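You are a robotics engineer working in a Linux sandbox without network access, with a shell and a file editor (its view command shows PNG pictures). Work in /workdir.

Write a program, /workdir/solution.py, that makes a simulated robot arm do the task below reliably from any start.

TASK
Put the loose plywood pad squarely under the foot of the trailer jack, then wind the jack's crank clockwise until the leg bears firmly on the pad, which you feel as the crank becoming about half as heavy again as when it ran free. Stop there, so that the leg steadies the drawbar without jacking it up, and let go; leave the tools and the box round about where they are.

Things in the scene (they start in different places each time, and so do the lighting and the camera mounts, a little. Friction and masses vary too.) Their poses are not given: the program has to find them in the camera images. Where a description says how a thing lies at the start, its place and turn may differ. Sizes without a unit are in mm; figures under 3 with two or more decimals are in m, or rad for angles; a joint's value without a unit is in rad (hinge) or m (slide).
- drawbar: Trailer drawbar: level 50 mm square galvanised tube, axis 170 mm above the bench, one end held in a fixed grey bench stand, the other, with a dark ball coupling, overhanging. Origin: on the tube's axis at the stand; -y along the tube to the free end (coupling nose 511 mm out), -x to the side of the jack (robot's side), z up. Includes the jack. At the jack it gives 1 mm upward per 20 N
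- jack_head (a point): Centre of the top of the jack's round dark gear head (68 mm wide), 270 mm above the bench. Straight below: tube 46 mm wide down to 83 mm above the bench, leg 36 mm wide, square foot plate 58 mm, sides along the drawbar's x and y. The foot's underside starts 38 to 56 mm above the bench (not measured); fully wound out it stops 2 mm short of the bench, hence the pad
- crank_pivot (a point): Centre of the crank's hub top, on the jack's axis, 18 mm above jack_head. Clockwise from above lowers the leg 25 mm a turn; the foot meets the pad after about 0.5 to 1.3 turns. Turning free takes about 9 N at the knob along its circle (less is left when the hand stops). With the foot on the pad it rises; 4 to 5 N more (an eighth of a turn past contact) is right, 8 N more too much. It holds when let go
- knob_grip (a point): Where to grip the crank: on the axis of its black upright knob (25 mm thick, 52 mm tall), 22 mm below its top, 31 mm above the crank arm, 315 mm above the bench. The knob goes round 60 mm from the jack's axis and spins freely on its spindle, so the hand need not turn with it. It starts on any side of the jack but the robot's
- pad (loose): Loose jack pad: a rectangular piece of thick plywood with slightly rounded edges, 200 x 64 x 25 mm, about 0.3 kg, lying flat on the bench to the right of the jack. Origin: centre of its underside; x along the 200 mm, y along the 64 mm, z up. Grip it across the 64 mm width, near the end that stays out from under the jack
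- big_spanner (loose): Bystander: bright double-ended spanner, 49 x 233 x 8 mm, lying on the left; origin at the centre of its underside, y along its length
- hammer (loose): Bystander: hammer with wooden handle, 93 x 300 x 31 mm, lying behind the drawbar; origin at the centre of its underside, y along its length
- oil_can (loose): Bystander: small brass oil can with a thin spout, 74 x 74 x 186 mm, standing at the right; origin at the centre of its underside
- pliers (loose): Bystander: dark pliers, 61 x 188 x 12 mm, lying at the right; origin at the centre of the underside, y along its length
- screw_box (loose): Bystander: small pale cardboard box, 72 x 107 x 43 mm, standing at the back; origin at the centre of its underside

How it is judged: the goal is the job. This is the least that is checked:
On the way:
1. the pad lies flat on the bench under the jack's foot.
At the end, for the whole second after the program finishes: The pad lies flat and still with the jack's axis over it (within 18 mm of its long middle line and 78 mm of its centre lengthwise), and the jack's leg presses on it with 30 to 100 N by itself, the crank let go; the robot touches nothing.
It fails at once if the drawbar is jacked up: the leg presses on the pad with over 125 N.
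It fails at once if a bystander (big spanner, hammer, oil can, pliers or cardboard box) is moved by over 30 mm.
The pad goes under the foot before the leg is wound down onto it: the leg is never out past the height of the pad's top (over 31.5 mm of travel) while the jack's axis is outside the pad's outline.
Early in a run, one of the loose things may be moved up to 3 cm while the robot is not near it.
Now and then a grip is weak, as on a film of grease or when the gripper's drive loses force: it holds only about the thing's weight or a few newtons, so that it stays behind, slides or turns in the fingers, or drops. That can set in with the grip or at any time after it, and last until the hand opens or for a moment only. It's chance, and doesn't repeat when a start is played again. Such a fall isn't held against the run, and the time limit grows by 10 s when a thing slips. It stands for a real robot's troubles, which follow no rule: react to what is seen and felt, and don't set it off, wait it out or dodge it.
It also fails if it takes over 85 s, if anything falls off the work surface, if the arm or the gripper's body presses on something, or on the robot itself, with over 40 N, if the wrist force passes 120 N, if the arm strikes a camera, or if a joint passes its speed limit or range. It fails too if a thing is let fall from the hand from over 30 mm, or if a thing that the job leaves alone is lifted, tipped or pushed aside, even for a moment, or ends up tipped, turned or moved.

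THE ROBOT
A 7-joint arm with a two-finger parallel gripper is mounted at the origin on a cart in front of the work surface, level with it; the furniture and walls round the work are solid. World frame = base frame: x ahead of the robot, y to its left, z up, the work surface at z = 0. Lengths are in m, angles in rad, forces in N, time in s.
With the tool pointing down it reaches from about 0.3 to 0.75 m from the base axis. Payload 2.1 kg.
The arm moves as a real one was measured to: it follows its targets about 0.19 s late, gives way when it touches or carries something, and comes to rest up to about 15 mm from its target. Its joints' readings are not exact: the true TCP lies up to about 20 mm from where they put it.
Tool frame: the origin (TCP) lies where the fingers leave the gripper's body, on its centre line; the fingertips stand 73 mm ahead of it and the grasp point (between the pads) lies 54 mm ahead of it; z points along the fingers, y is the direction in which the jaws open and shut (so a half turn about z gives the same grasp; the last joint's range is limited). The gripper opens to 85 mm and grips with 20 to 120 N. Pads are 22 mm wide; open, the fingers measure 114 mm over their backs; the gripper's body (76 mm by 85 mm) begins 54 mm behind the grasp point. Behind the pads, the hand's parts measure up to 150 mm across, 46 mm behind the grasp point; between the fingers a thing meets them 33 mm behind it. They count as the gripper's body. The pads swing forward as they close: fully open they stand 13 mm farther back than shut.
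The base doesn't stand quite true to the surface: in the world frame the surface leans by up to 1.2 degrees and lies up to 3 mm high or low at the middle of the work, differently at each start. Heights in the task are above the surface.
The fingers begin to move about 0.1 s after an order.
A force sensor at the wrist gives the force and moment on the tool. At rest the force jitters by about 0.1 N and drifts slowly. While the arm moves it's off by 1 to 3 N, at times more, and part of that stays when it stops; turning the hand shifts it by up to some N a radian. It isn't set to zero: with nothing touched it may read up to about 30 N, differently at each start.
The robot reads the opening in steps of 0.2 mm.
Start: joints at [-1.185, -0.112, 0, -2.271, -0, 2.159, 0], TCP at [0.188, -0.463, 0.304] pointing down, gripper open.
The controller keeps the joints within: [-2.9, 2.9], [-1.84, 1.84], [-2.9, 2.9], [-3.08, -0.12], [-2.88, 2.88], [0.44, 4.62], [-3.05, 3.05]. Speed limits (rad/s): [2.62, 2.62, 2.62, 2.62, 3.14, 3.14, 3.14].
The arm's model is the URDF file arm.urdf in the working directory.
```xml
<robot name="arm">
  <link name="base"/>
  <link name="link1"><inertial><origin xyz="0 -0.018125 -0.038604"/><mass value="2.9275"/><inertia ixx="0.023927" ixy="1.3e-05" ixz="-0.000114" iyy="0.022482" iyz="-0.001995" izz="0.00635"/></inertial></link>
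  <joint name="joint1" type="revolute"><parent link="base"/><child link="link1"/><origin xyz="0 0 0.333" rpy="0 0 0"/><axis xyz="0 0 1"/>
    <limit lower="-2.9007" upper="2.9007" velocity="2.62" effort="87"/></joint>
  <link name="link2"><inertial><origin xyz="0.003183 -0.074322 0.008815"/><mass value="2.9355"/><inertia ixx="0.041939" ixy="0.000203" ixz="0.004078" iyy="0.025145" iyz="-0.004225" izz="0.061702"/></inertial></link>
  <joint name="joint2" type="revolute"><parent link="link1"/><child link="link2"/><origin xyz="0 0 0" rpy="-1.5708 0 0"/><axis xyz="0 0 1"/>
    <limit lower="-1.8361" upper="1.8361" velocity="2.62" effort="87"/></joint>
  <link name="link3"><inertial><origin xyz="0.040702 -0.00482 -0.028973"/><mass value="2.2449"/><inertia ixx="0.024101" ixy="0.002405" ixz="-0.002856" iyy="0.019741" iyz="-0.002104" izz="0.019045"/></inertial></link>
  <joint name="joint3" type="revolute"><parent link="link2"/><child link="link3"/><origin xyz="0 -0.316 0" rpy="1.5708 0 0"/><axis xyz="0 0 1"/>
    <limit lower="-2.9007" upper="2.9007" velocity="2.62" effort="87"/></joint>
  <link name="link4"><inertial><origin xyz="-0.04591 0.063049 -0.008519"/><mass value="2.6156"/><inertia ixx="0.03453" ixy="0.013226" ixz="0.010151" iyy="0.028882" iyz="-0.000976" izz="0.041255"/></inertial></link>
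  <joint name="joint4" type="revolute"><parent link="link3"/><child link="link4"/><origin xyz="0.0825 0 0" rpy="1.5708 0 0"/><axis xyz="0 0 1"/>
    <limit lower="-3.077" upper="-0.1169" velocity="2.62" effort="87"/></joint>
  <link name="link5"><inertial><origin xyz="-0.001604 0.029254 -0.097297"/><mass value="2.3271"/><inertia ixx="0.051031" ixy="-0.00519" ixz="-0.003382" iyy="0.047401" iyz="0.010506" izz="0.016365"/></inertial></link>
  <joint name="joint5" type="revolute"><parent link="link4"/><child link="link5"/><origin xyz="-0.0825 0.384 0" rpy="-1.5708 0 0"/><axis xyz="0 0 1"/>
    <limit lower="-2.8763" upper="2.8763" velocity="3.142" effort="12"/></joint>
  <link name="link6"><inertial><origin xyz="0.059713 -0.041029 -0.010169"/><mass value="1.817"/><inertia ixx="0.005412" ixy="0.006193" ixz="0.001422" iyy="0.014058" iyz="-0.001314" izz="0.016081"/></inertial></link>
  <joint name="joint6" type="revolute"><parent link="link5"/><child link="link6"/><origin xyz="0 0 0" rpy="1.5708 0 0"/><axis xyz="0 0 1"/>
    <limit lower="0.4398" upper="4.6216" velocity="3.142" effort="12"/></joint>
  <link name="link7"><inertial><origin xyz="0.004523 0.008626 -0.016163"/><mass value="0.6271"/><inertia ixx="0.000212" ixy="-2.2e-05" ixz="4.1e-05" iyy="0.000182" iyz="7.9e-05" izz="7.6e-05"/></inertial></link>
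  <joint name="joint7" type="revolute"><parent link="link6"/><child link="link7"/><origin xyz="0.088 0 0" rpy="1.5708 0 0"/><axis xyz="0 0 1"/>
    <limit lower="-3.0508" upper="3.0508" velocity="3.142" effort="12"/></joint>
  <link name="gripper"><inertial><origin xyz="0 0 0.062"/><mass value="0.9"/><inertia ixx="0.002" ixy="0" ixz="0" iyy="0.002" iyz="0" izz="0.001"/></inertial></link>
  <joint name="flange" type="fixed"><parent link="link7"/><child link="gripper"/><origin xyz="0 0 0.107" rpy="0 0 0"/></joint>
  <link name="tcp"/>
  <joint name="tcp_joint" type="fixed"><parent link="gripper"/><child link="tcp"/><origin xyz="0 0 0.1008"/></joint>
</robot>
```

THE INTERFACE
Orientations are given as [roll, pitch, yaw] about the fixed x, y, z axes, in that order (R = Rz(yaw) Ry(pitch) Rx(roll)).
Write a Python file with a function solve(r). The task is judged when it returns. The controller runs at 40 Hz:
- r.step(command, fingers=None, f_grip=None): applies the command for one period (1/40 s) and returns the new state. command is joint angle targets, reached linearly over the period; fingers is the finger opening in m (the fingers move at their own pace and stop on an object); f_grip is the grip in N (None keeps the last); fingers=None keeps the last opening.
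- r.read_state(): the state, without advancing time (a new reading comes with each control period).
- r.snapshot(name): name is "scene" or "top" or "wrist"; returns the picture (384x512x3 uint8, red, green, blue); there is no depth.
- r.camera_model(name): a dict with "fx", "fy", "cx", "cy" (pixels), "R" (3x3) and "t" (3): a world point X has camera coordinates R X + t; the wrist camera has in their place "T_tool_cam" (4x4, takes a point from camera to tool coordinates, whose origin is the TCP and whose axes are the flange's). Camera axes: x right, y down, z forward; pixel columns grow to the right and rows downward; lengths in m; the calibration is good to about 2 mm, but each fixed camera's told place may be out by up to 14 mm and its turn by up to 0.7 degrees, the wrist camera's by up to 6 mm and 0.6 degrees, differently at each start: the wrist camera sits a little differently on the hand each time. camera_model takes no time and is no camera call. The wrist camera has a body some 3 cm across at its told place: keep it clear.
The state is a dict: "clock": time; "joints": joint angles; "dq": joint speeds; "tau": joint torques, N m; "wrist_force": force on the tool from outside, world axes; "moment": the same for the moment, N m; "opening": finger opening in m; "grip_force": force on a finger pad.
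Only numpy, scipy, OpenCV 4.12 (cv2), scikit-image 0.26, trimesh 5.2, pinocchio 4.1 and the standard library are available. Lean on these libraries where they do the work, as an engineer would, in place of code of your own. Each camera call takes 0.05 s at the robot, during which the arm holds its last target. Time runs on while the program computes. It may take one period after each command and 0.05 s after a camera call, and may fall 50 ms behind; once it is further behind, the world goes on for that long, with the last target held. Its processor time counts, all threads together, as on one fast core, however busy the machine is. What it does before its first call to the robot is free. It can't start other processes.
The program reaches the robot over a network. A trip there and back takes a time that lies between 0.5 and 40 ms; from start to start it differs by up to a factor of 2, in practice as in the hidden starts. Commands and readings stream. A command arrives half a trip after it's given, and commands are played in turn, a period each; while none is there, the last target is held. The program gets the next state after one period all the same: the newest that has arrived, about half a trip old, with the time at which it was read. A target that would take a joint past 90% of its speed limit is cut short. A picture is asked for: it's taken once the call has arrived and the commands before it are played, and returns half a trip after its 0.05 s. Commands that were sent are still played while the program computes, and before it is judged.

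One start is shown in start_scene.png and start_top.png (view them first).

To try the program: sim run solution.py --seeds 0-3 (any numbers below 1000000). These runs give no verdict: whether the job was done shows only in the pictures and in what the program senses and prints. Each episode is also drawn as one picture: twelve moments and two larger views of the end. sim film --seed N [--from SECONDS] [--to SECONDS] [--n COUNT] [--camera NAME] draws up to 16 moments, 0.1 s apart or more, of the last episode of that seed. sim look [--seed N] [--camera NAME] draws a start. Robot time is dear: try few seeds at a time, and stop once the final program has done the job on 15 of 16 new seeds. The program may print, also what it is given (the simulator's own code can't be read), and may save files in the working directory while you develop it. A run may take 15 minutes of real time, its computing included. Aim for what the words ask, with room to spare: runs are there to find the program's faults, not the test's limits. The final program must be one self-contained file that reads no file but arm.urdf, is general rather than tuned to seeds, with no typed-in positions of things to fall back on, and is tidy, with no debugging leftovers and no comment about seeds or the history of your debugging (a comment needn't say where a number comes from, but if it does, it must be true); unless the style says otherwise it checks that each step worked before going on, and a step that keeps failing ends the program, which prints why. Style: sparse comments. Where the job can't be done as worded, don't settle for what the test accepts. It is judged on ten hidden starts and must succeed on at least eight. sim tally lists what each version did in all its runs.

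View /workdir/start_scene.png

View /workdir/start_top.png

```bash
cd /workdir; ls -la; sim --help; sim run --help; sim look --help; sim film --help; nproc; python -V
```

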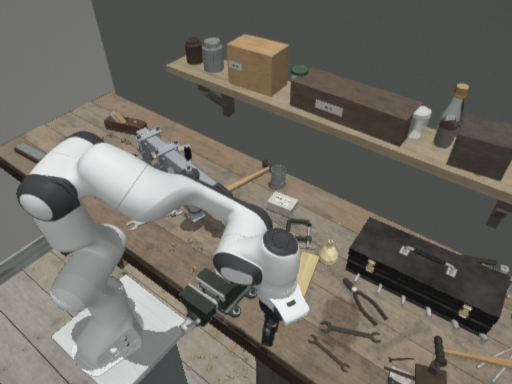

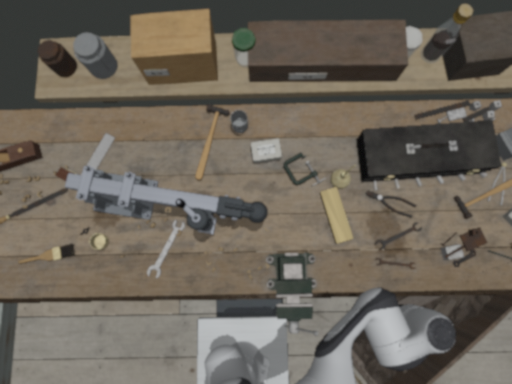

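```text
total 492
drwxr-xr-x  3 agent agent   4096 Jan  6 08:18 .
drwxr-xr-x 23 root  root    4096 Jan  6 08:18 ..
-rw-r--r--  1 agent agent   3548 Jan  1  1970 arm.urdf
drwxr-xr-x  2 agent agent   4096 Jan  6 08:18 pics
-rw-r--r--  1 agent agent 266367 Jan  1  1970 start_scene.png
-rw-r--r--  1 agent agent 216485 Jan  1  1970 start_top.png
usage: sim [-h] {run,look,film,tally} ...

positional arguments:
  {run,look,film,tally}

options:
  -h, --help            show this help message and exit
usage: sim run [-h] [--seeds SEEDS] [--film] program

positional arguments:
  program

options:
  -h, --help     show this help message and exit
  --seeds SEEDS
  --film
usage: sim look [-h] [--seed SEED] [--camera CAMERA]

options:
  -h, --help       show this help message and exit
  --seed SEED
  --camera CAMERA
usage: sim film [-h] [--seed SEED] [--from START] [--to STOP] [--n N]
                [--camera CAMERA]

options:
  -h, --help       show this help message and exit
  --seed SEED
  --from START
  --to STOP
  --n N
  --camera CAMERA
4
Python 3.13.15
```

```bash
cd /workdir; for s in 0 1 2 3; do for c in top scene wrist; do sim look --seed $s --camera $c; done; done; ls -la pics; sim tally
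```

```text
picture: /workdir/pics/look_1.png
picture: /workdir/pics/look_2.png
picture: /workdir/pics/look_3.png
picture: /workdir/pics/look_4.png
picture: /workdir/pics/look_5.png
picture: /workdir/pics/look_6.png
picture: /workdir/pics/look_7.png
picture: /workdir/pics/look_8.png
picture: /workdir/pics/look_9.png
picture: /workdir/pics/look_10.png
picture: /workdir/pics/look_11.png
picture: /workdir/pics/look_12.png
total 2888
drwxr-xr-x 2 agent agent   4096 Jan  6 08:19 .
drwxr-xr-x 3 agent agent   4096 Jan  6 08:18 ..
-rw-r--r-- 1 agent agent 212476 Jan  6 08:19 look_1.png
-rw-r--r-- 1 agent agent 216548 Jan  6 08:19 look_10.png
-rw-r--r-- 1 agent agent 272689 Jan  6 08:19 look_11.png
-rw-r--r-- 1 agent agent 243972 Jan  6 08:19 look_12.png
-rw-r--r-- 1 agent agent 265168 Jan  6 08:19 look_2.png
-rw-r--r-- 1 agent agent 242716 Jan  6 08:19 look_3.png
-rw-r--r-- 1 agent agent 217414 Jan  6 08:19 look_4.png
-rw-r--r-- 1 agent agent 270283 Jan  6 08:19 look_5.png
-rw-r--r-- 1 agent agent 241464 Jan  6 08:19 look_6.png
-rw-r--r-- 1 agent agent 220079 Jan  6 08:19 look_7.png
-rw-r--r-- 1 agent agent 276144 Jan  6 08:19 look_8.png
-rw-r--r-- 1 agent agent 252505 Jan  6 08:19 look_9.png
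no runs yet
```

```bash
cd /workdir; mkdir -p dev; cat > dev/mont.py <<'E'
import sys,cv2,numpy as np
out,cols,sc=sys.argv[1],int(sys.argv[2]),float(sys.argv[3])
ims=[cv2.resize(cv2.imread(f),None,fx=sc,fy=sc,interpolation=cv2.INTER_CUBIC) for f in sys.argv[4:]]
while len(ims)%cols: ims.append(np.zeros_like(ims[0]))
cv2.imwrite(out,np.vstack([np.hstack(ims[i:i+cols]) for i in range(0,len(ims),cols)]))
E
python dev/mont.py dev/a.png 2 2 pics/look_{1,4,7,10}.png; python dev/mont.py dev/b.png 2 2 pics/look_{2,5,8,11}.png;python dev/mont.py dev/c.png 2 1.5 pics/look_{3,6,9,12}.png
```

View /workdir/dev/a.png

View /workdir/dev/b.png

View /workdir/dev/c.png

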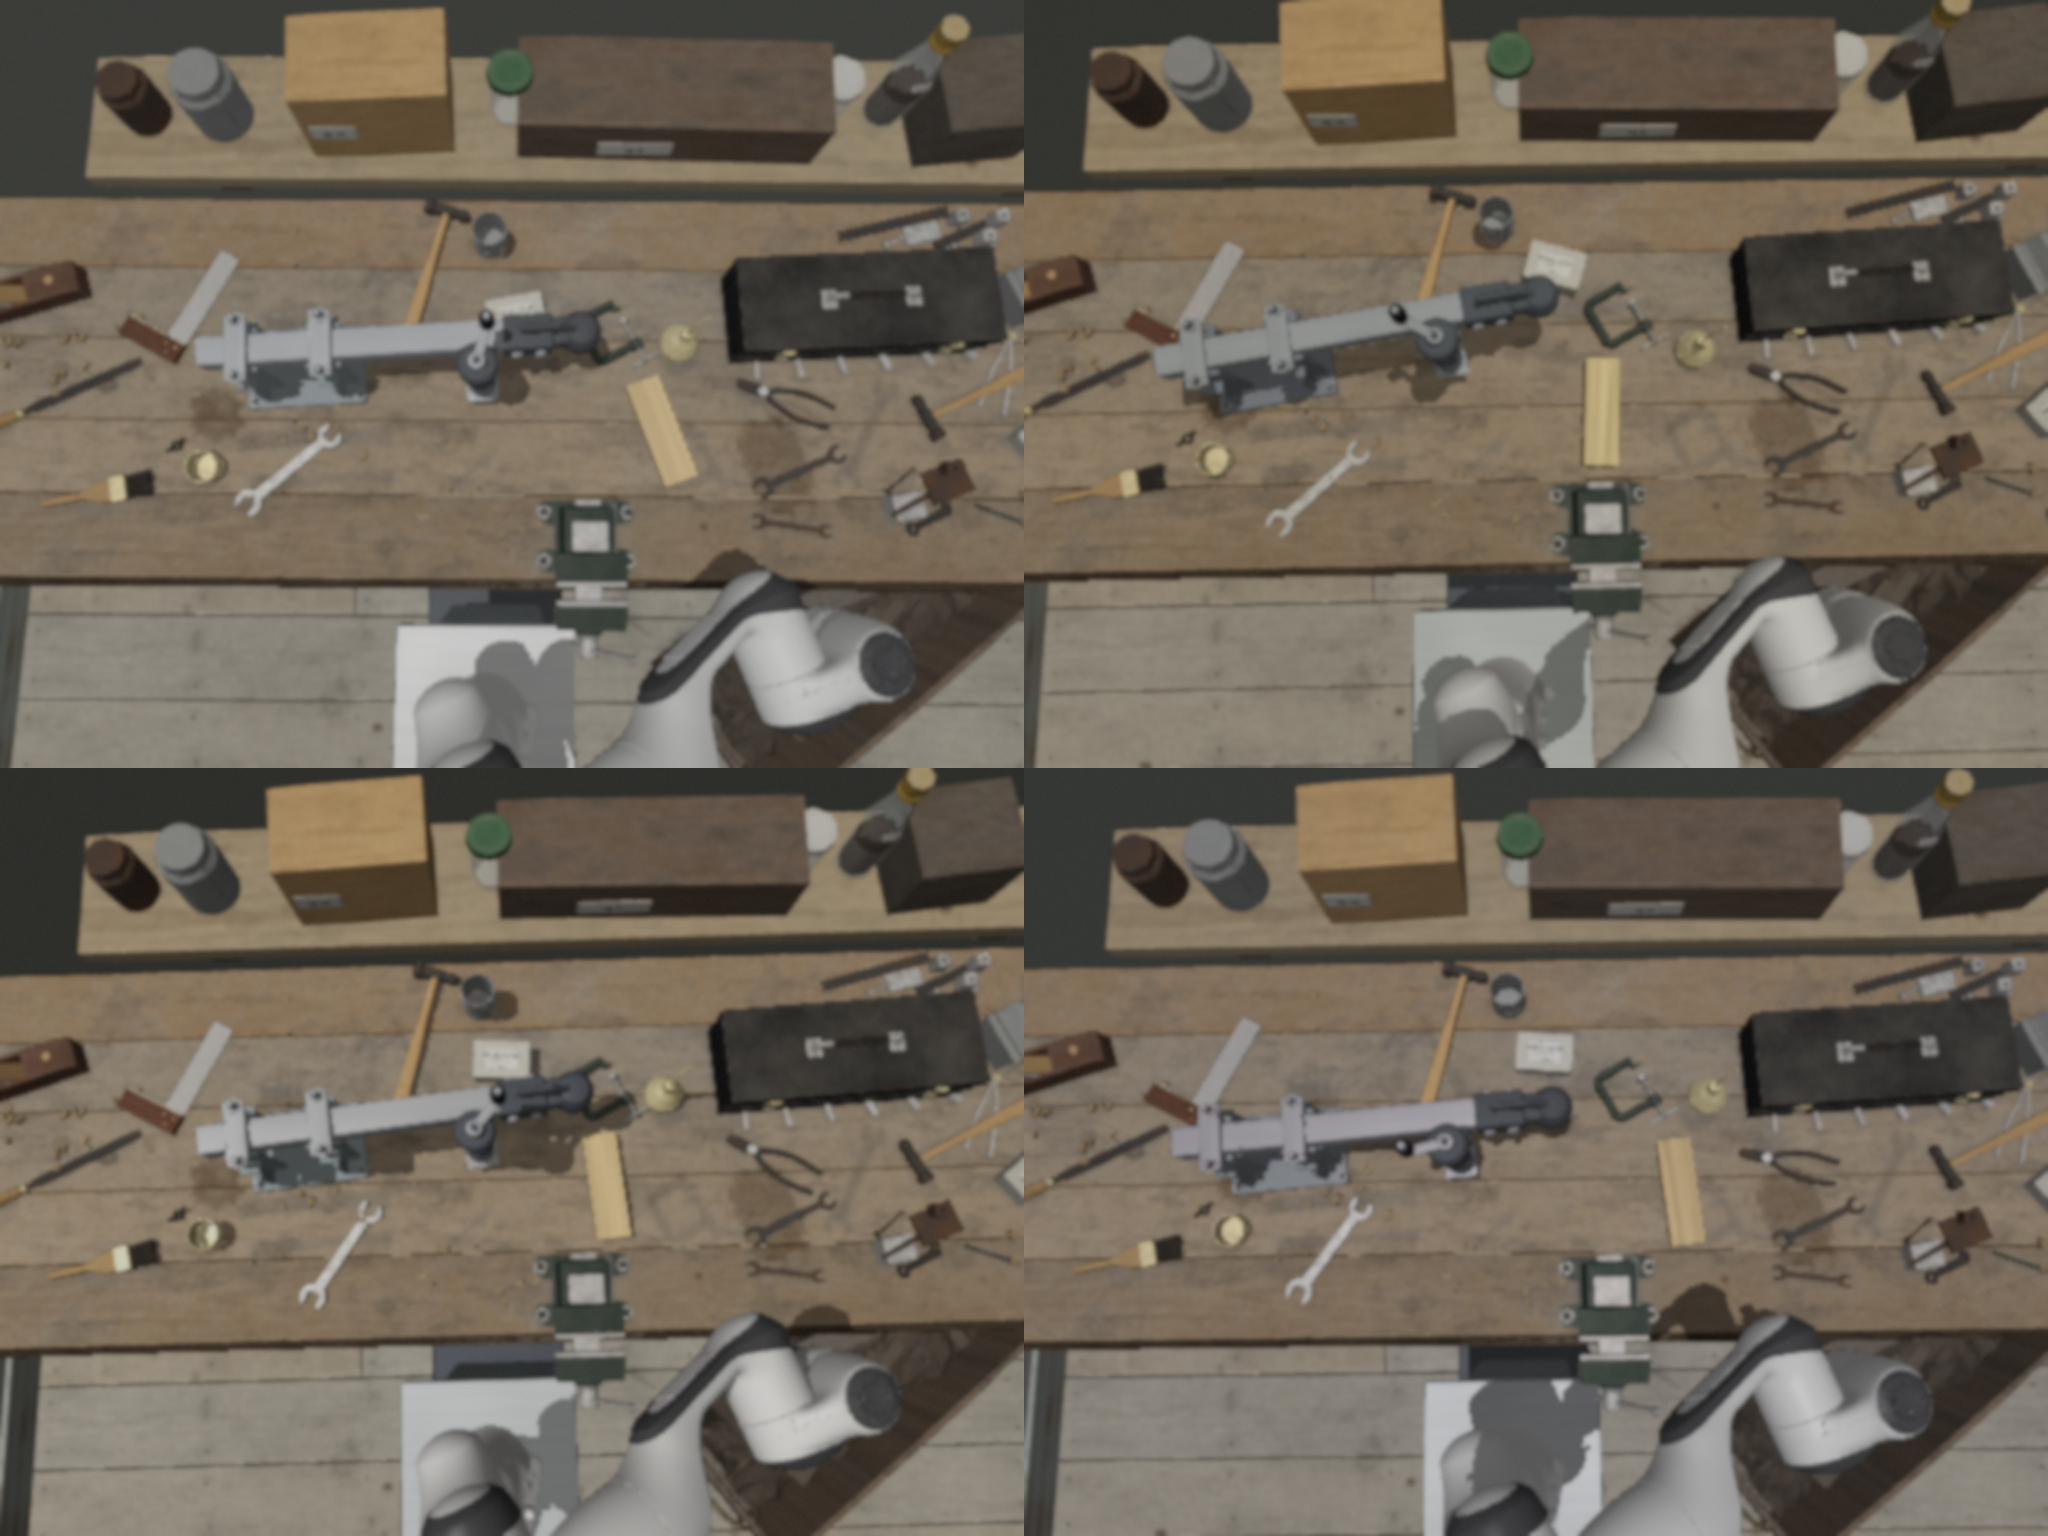

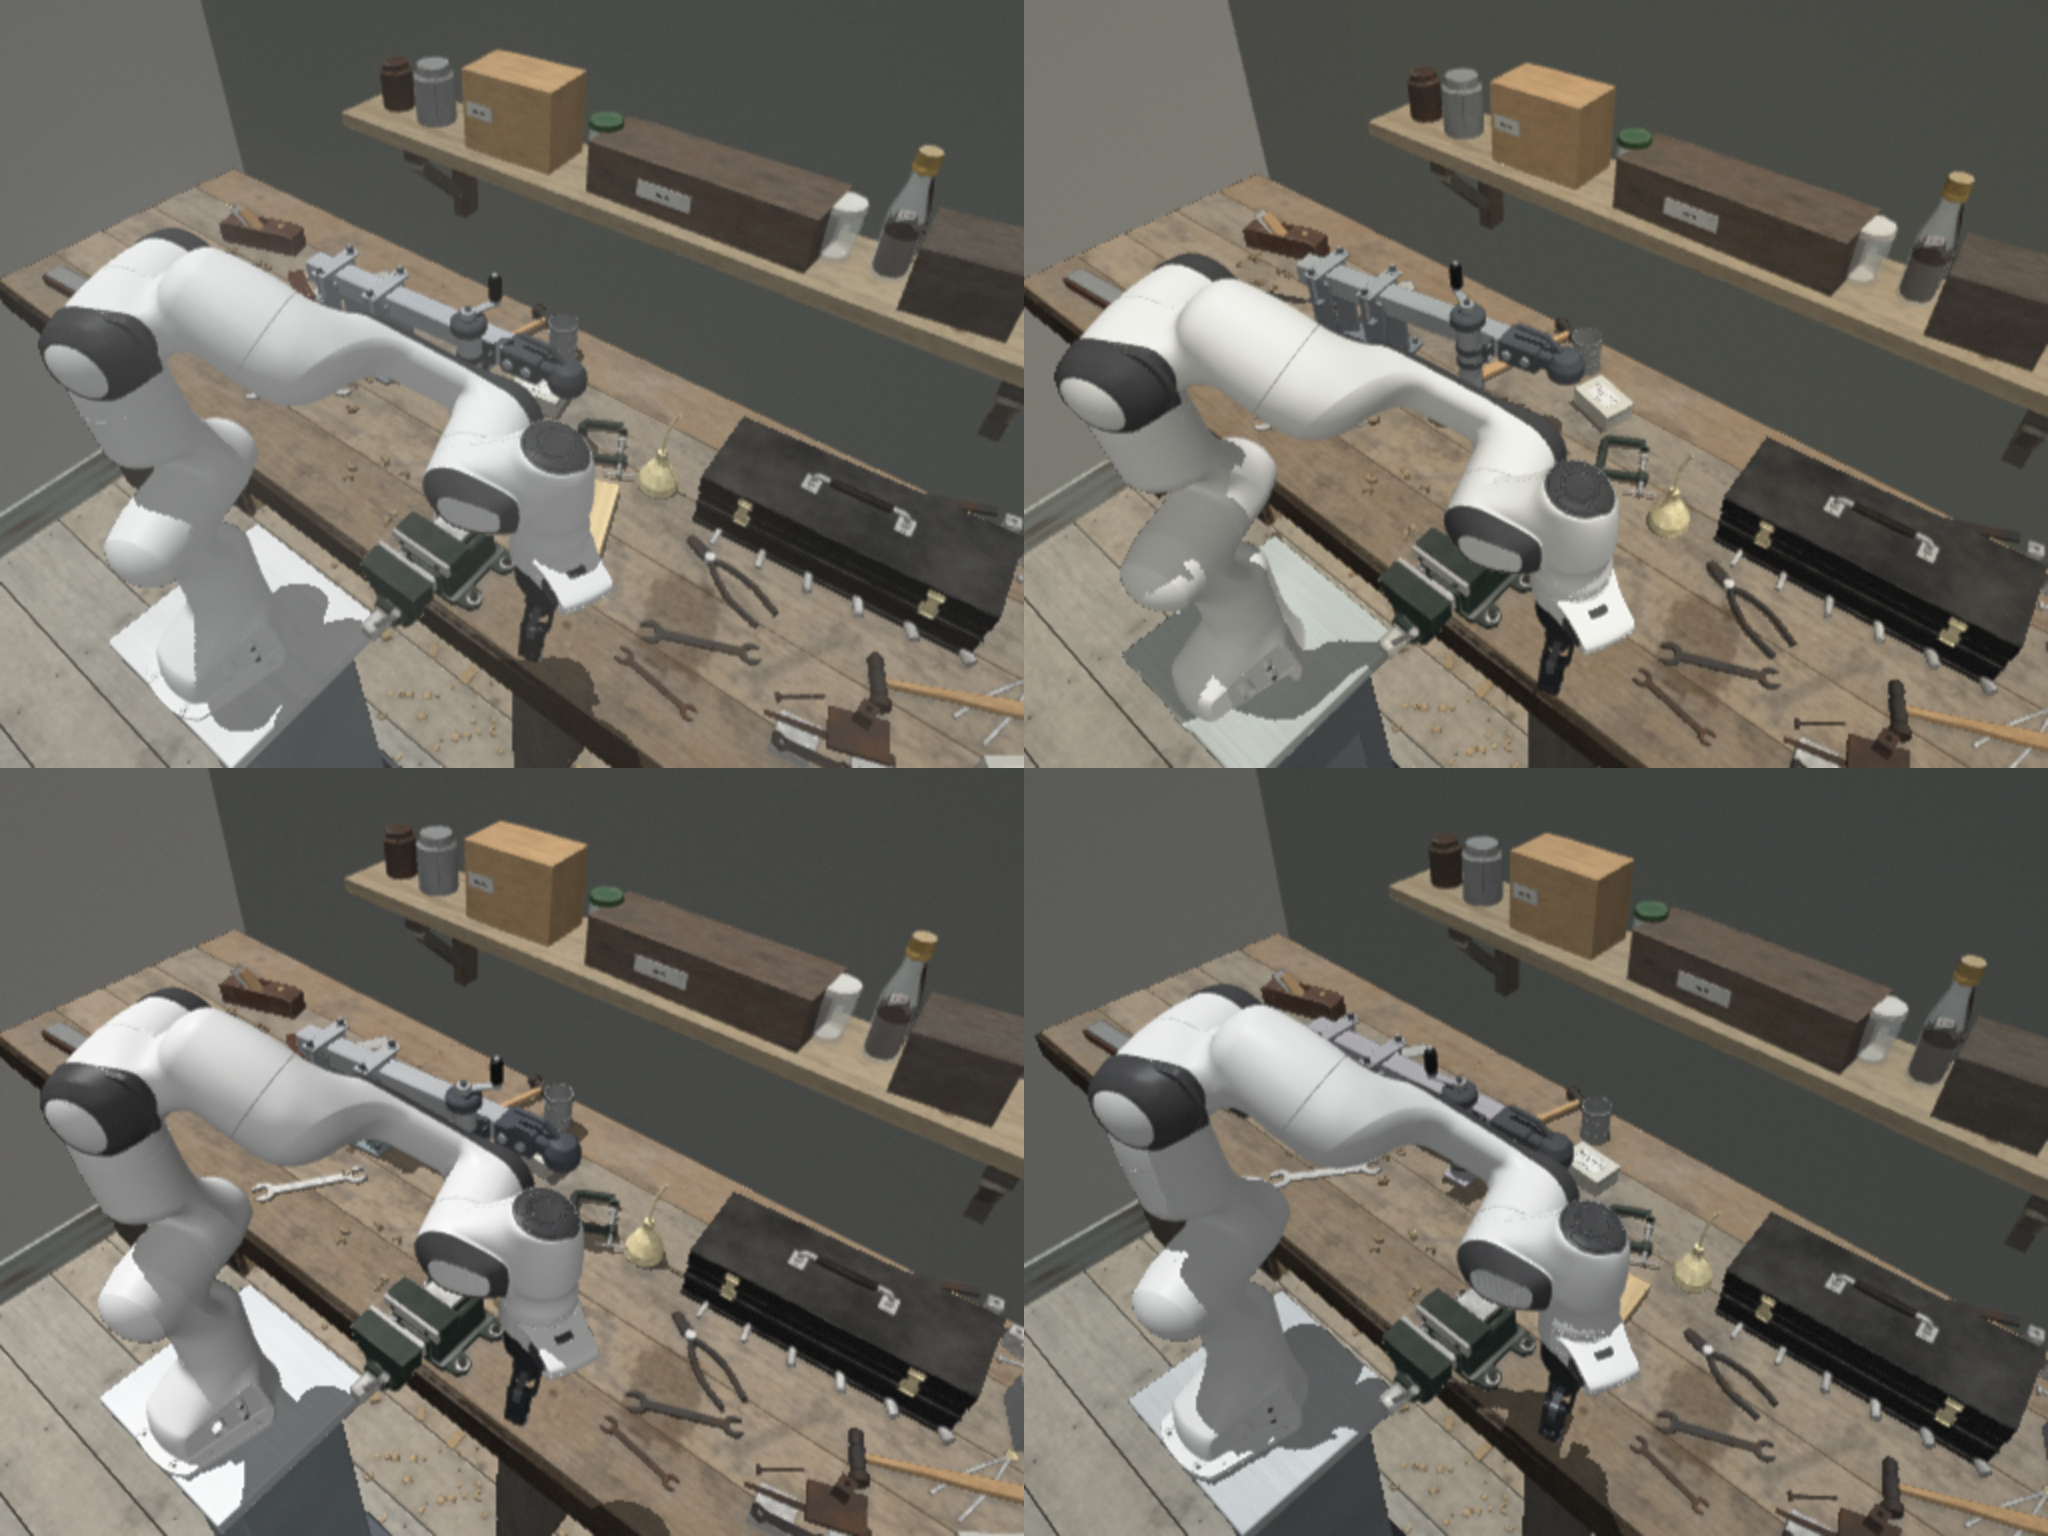

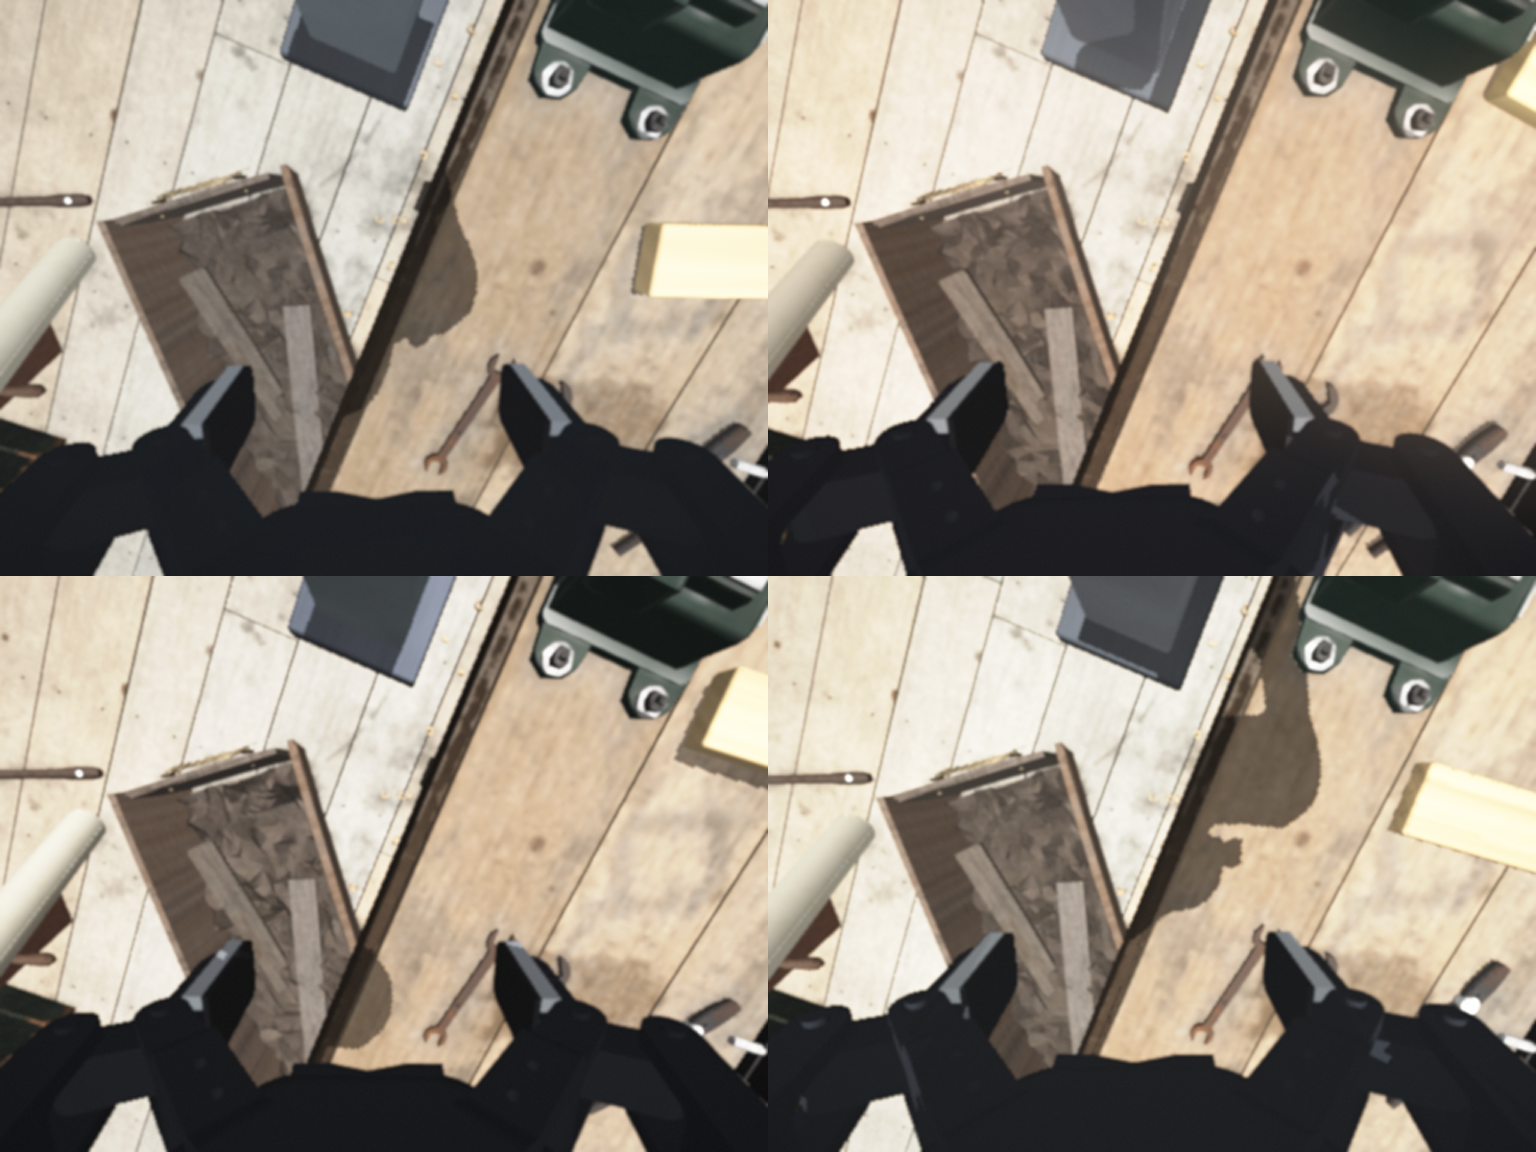

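```bash
cd /workdir; cat > dev/probe0.py <<'E'
import numpy as np, pickle, time, os
def solve(r):
    d={}
    for c in ("top","scene","wrist"):
        d[c]=r.snapshot(c); d[c+"_m"]=r.camera_model(c)
    d["s"]=r.read_state()
    n=len([f for f in os.listdir("/workdir/dev") if f.startswith("st_")])
    pickle.dump(d,open(f"/workdir/dev/st_{time.time_ns()}.pkl","wb"))
    np.set_printoptions(precision=4,suppress=True)
    for c in ("top","scene","wrist"): print(c,d[c+"_m"])
    print(d["s"])
E
sim run dev/probe0.py --seeds 0-1; ls dev pics
```

```text
seed 0: ran (1.52 s)
  peaks (forces smoothed over 0.04 s; joint_speed as a share of its limit): {'wrist_N': 0.07, 'joint_speed': 0.0}
  printed:
    top {'fx': 396.8530255579932, 'fy': 396.8530255579932, 'cx': 257.75391522399144, 'cy': 185.79966791075728, 'R': array([[-0.0031, -1.    , -0.0094],
           [-0.985 ,  0.0047, -0.1725],
           [ 0.1726,  0.0088, -0.985 ]]), 't': array([-0.0506,  0.6119,  1.4097])}
    scene {'fx': 405.8286137065507, 'fy': 405.8286137065507, 'cx': 249.51155039526384, 'cy': 189.26733987287477, 'R': array([[ 0.6241, -0.7803, -0.0405],
           [-0.5415, -0.3946, -0.7423],
           [ 0.5632,  0.4852, -0.6688]]), 't': array([-0.4042,  0.4135,  1.3177])}
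    wrist {'fx': 270.84185731906246, 'fy': 270.84185731906246, 'cx': 254.0343883968805, 'cy': 193.15448916131945, 'T_tool_cam': array([[ 0.0002,  0.9634,  0.2681, -0.0685],
           [-1.    ,  0.    ,  0.0007, -0.0034],
           [ 0.0006, -0.2681,  0.9634, -0.0707],
           [ 0.    ,  0.    ,  0.    ,  1.    ]])}
    {'clock': 0.2167, 'joints': array([-1.185 , -0.1096, -0.    , -2.2715,  0.    ,  2.1593, -0.    ]), 'dq': array([ 0.0009, -0.0002, -0.0002, -0.0021, -0.0005, -0.0005, -0.0013]), 'tau': array([ -0.0844, -26.8489,  -0.21  ,  23.1045,   0.6817,   2.4373,
             0.0773]), 'wrist_force': array([  7.6222,  15.0667, -25.1469]), 'moment': array([ 0.4502, -0.0165,  0.1289]), 'grip_force': 0.0, 'opening': 0.085408}
seed 1: ran (1.51 s)
  peaks (forces smoothed over 0.04 s; joint_speed as a share of its limit): {'wrist_N': 0.04, 'joint_speed': 0.0}
  printed:
    top {'fx': 396.8530255579932, 'fy': 396.8530255579932, 'cx': 257.75391522399144, 'cy': 185.79966791075728, 'R': array([[-0.0188, -0.9998,  0.    ],
           [-0.9909,  0.0187, -0.133 ],
           [ 0.133 , -0.0025, -0.9911]]), 't': array([-0.0482,  0.5682,  1.4203])}
    scene {'fx': 405.8286137065507, 'fy': 405.8286137065507, 'cx': 249.51155039526384, 'cy': 189.26733987287477, 'R': array([[ 0.6381, -0.7698, -0.0151],
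           [-0.528 , -0.4232, -0.7363],
           [ 0.5604,  0.4778, -0.6765]]), 't': array([-0.4195,  0.4331,  1.2911])}
    wrist {'fx': 270.84185731906246, 'fy': 270.84185731906246, 'cx': 254.0343883968805, 'cy': 193.15448916131945, 'T_tool_cam': array([[ 0.0002,  0.9634,  0.2681, -0.0685],
           [-1.    ,  0.    ,  0.0007, -0.0034],
           [ 0.0006, -0.2681,  0.9634, -0.0707],
           [ 0.    ,  0.    ,  0.    ,  1.    ]])}
    {'clock': 0.2, 'joints': array([-1.185 , -0.1097, -0.    , -2.2715,  0.    ,  2.1593,  0.    ]), 'dq': array([ 0.0012,  0.0031,  0.0012,  0.001 , -0.0006, -0.0002, -0.0009]), 'tau': array([  0.4282, -26.9915,   0.3666,  23.0428,   0.6563,   2.4397,
             0.0929]), 'wrist_force': array([  2.2843, -14.1135,  -6.512 ]), 'moment': array([ 0.0282, -0.0123,  0.0101]), 'grip_force': 0.0, 'opening': 0.085408}
2 run
dev:
a.png
b.png
c.png
mont.py
probe0.py
st_1799223602917756278.pkl
st_1799223603040922296.pkl

pics:
look_1.png
look_10.png
look_11.png
look_12.png
look_2.png
look_3.png
look_4.png
look_5.png
look_6.png
look_7.png
look_8.png
look_9.png
```

```bash
cd /workdir; cat > dev/geo.py <<'E'
import numpy as np,pickle,glob,cv2,pinocchio as pin
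np.set_printoptions(precision=4,suppress=True)
m=pin.buildModelFromUrdf("arm.urdf");dd=m.createData();f=m.getFrameId("tcp")
ims=[]
for fn in sorted(glob.glob("dev/st_*.pkl")):
    d=pickle.load(open(fn,"rb"))
    pin.framesForwardKinematics(m,dd,d["s"]["joints"]);print(dd.oMf[f].homogeneous)
    for c in("top","scene"):
        M=d[c+"_m"];print(c,-M["R"].T@M["t"])
    M=d["top_m"]
    for z in(0,0.2):
        X,Y=np.meshgrid(np.arange(1.0,0.0,-.00125),np.arange(.6,-.6,-.00125),indexing="ij")
        P=np.stack([X,Y,X*0+z],-1)@M["R"].T+M["t"]
        im=cv2.remap(d["top"],(M["fx"]*P[...,0]/P[...,2]+M["cx"]).astype("f"),(M["fy"]*P[...,1]/P[...,2]+M["cy"]).astype("f"),cv2.INTER_CUBIC)[...,::-1].copy()
        for i in range(0,11):
            cv2.line(im,(0,i*80),(960,i*80),(0,255,0),1);cv2.putText(im,"%.1f"%(1-i*.1),(0,i*80-2),0,.5,(0,255,255))
        for i in range(0,13):
            cv2.line(im,(i*80,0),(i*80,800),(0,255,0),1);cv2.putText(im,"%.1f"%(.6-i*.1),(i*80,15),0,.5,(0,255,255))
        ims.append(im)
cv2.imwrite("dev/a.png",np.vstack([np.hstack(ims[:2]),np.hstack(ims[2:4])]))
E
python dev/geo.py
```

View /workdir/dev/a.png

```text
[[ 0.3763 -0.9265 -0.0009  0.188 ]
 [-0.9265 -0.3763  0.0024 -0.463 ]
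 [-0.0025 -0.     -1.      0.3026]
 [ 0.      0.      0.      1.    ]]
top [ 0.3732 -0.0552  1.4832]
scene [-0.2272 -0.7564  1.186 ]
[[ 0.3763 -0.9265 -0.001   0.188 ]
 [-0.9265 -0.3763  0.0024 -0.463 ]
 [-0.0026 -0.     -1.      0.3026]
 [ 0.      0.      0.      1.    ]]
top [ 0.3593 -0.0658  1.4936]
scene [-0.266  -0.7915  1.1719]
```

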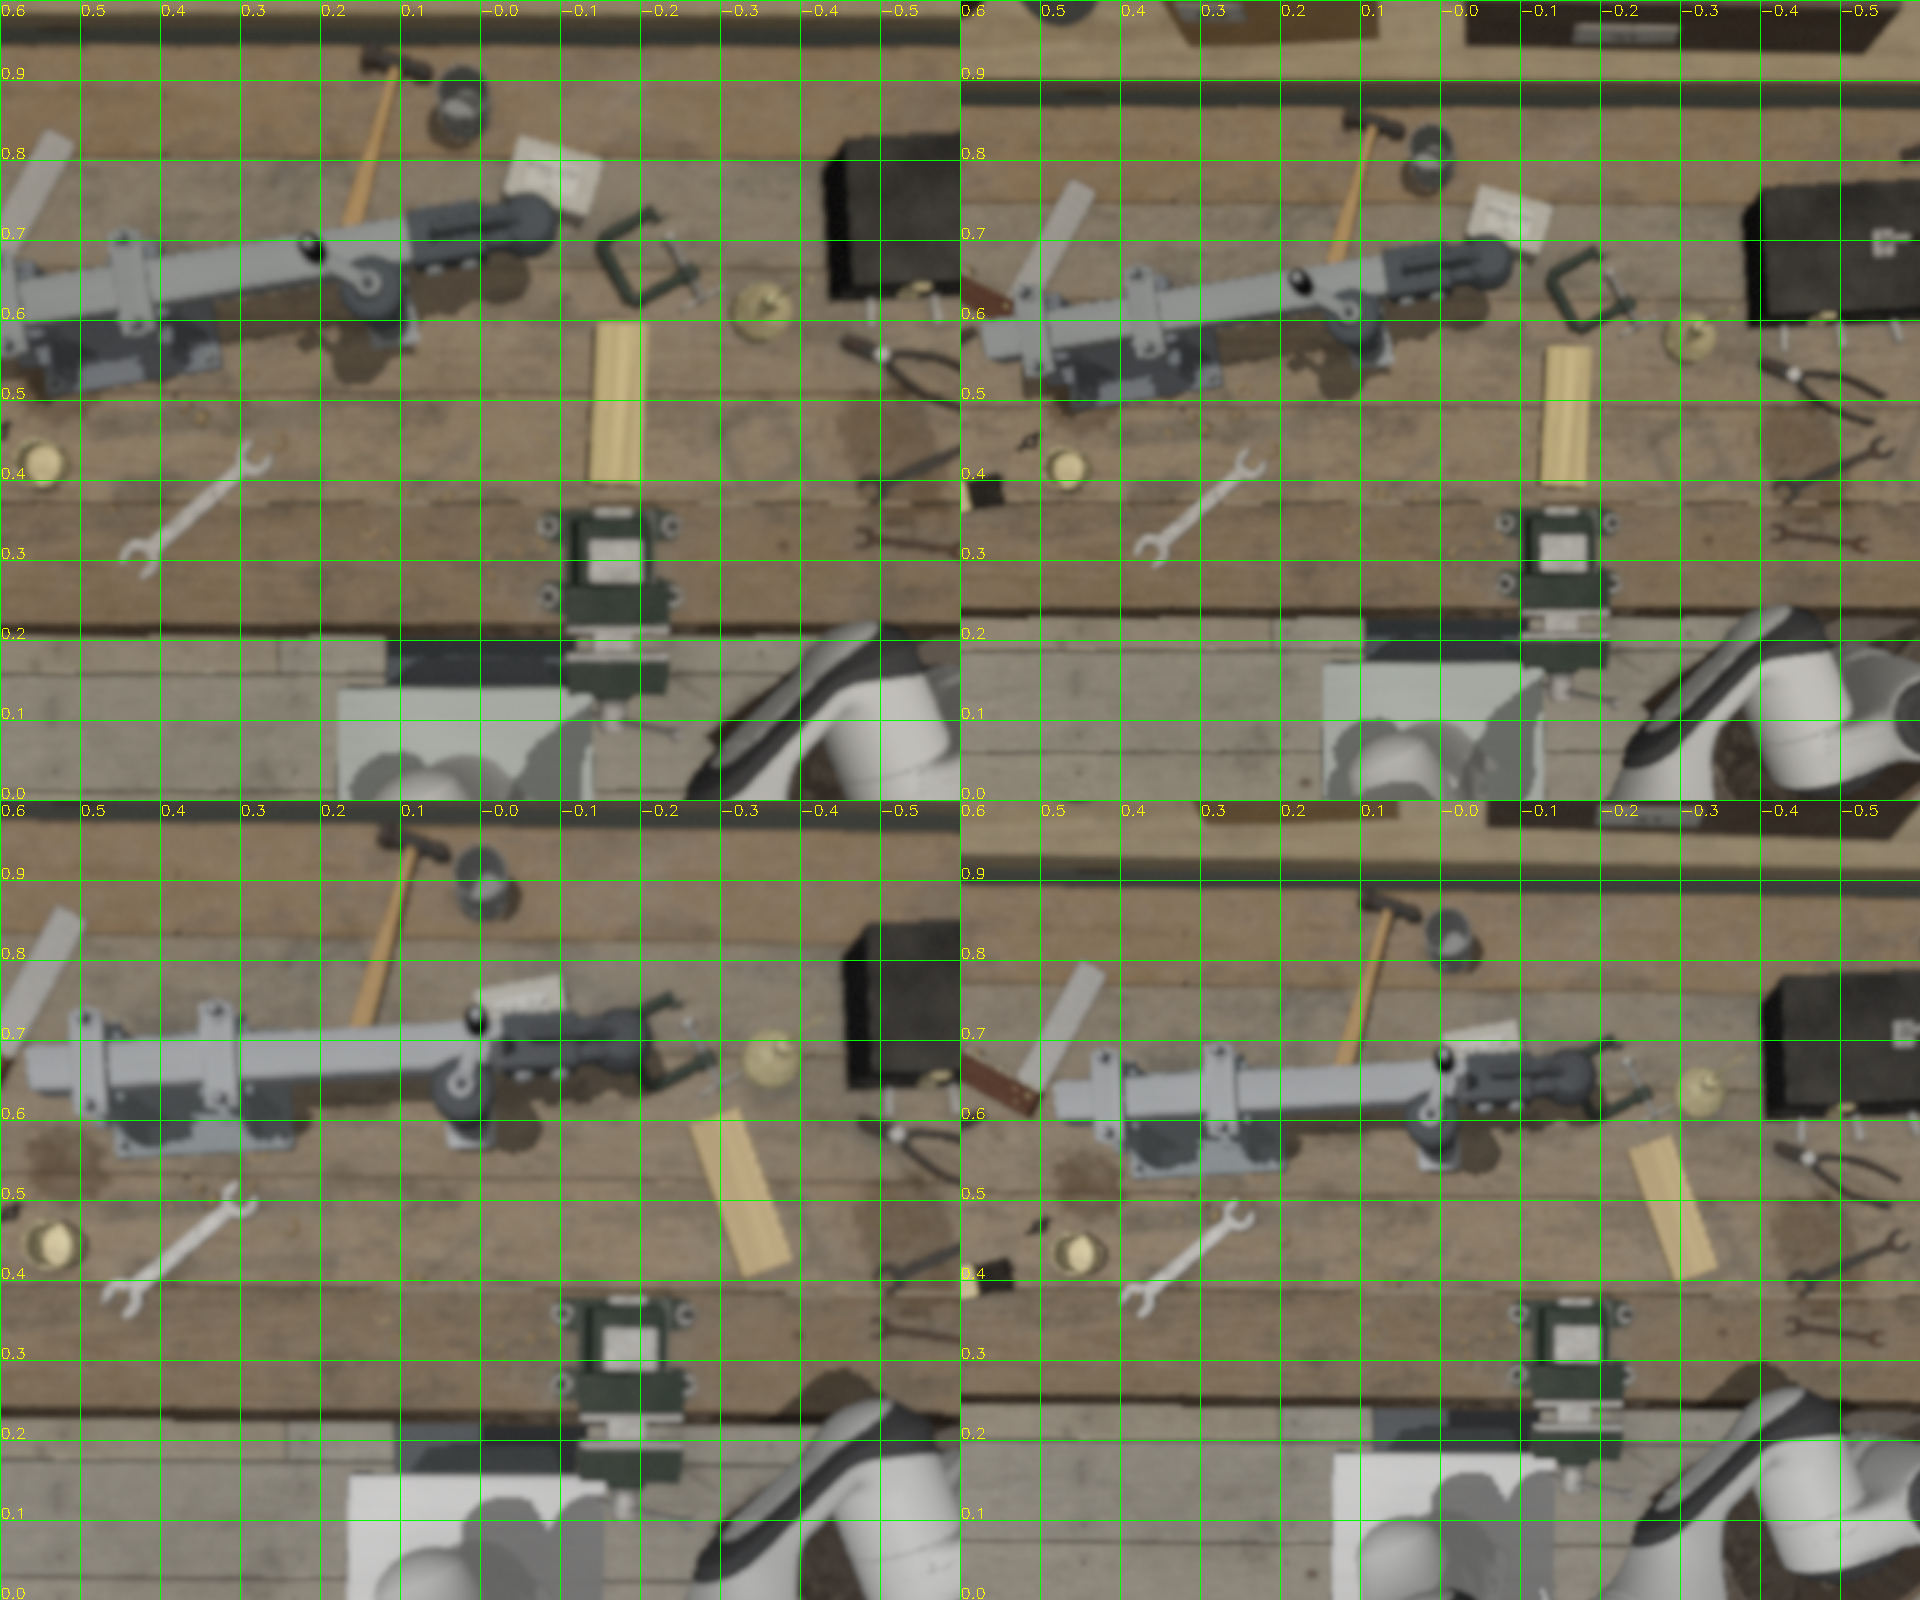

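```bash
cd /workdir; rm dev/st_*.pkl; cat > dev/probe0.py <<'E'
import numpy as np, pickle, time, os
def solve(r):
    d={}
    for c in ("top","scene"):
        d[c]=r.snapshot(c); d[c+"_m"]=r.camera_model(c)
    fn=f"/workdir/dev/st_{time.time_ns()}.pkl"
    pickle.dump(d,open(fn,"wb")); print(fn)
E
sim run dev/probe0.py --seeds 0-11 > dev/out.txt; python - <<'E'
import re,os
t=open('/workdir/dev/out.txt').read()
for s,f in re.findall(r'seed (\d+):.*?(/workdir/dev/st_\d+.pkl)',t,re.S): os.rename(f,f'/workdir/dev/start_{int(s):02d}.pkl')
E
cat > dev/geo.py <<'E'
import numpy as np,pickle,glob,cv2
ims=[]
for fn in sorted(glob.glob("dev/start_*.pkl")):
    d=pickle.load(open(fn,"rb"))
    M=d["top_m"];z=0.0
    X,Y=np.meshgrid(np.arange(.95,0.25,-.0015),np.arange(.5,-.45,-.0015),indexing="ij")
    P=np.stack([X,Y,X*0+z],-1)@M["R"].T+M["t"]
    im=cv2.remap(d["top"],(M["fx"]*P[...,0]/P[...,2]+M["cx"]).astype("f"),(M["fy"]*P[...,1]/P[...,2]+M["cy"]).astype("f"),cv2.INTER_CUBIC)[...,::-1].copy()
    for x in np.arange(.3,1,.1):
        for y in np.arange(-.4,.5,.1): cv2.circle(im,(int((.5-y)/.0015),int((.95-x)/.0015)),1,(0,255,0),-1)
    cv2.putText(im,fn[-6:-4],(5,20),0,.7,(0,255,255))
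    ims.append(im)
cv2.imwrite("dev/a.png",np.vstack([np.hstack(ims[i:i+3]) for i in range(0,12,3)]))
d=pickle.load(open("dev/start_01.pkl","rb"))
cv2.imwrite("dev/b.png",np.vstack([cv2.resize(d[c][...,::-1],None,fx=3,fy=3,interpolation=cv2.INTER_CUBIC) for c in("top","scene")]))
E
python dev/geo.py
```

View /workdir/dev/a.png

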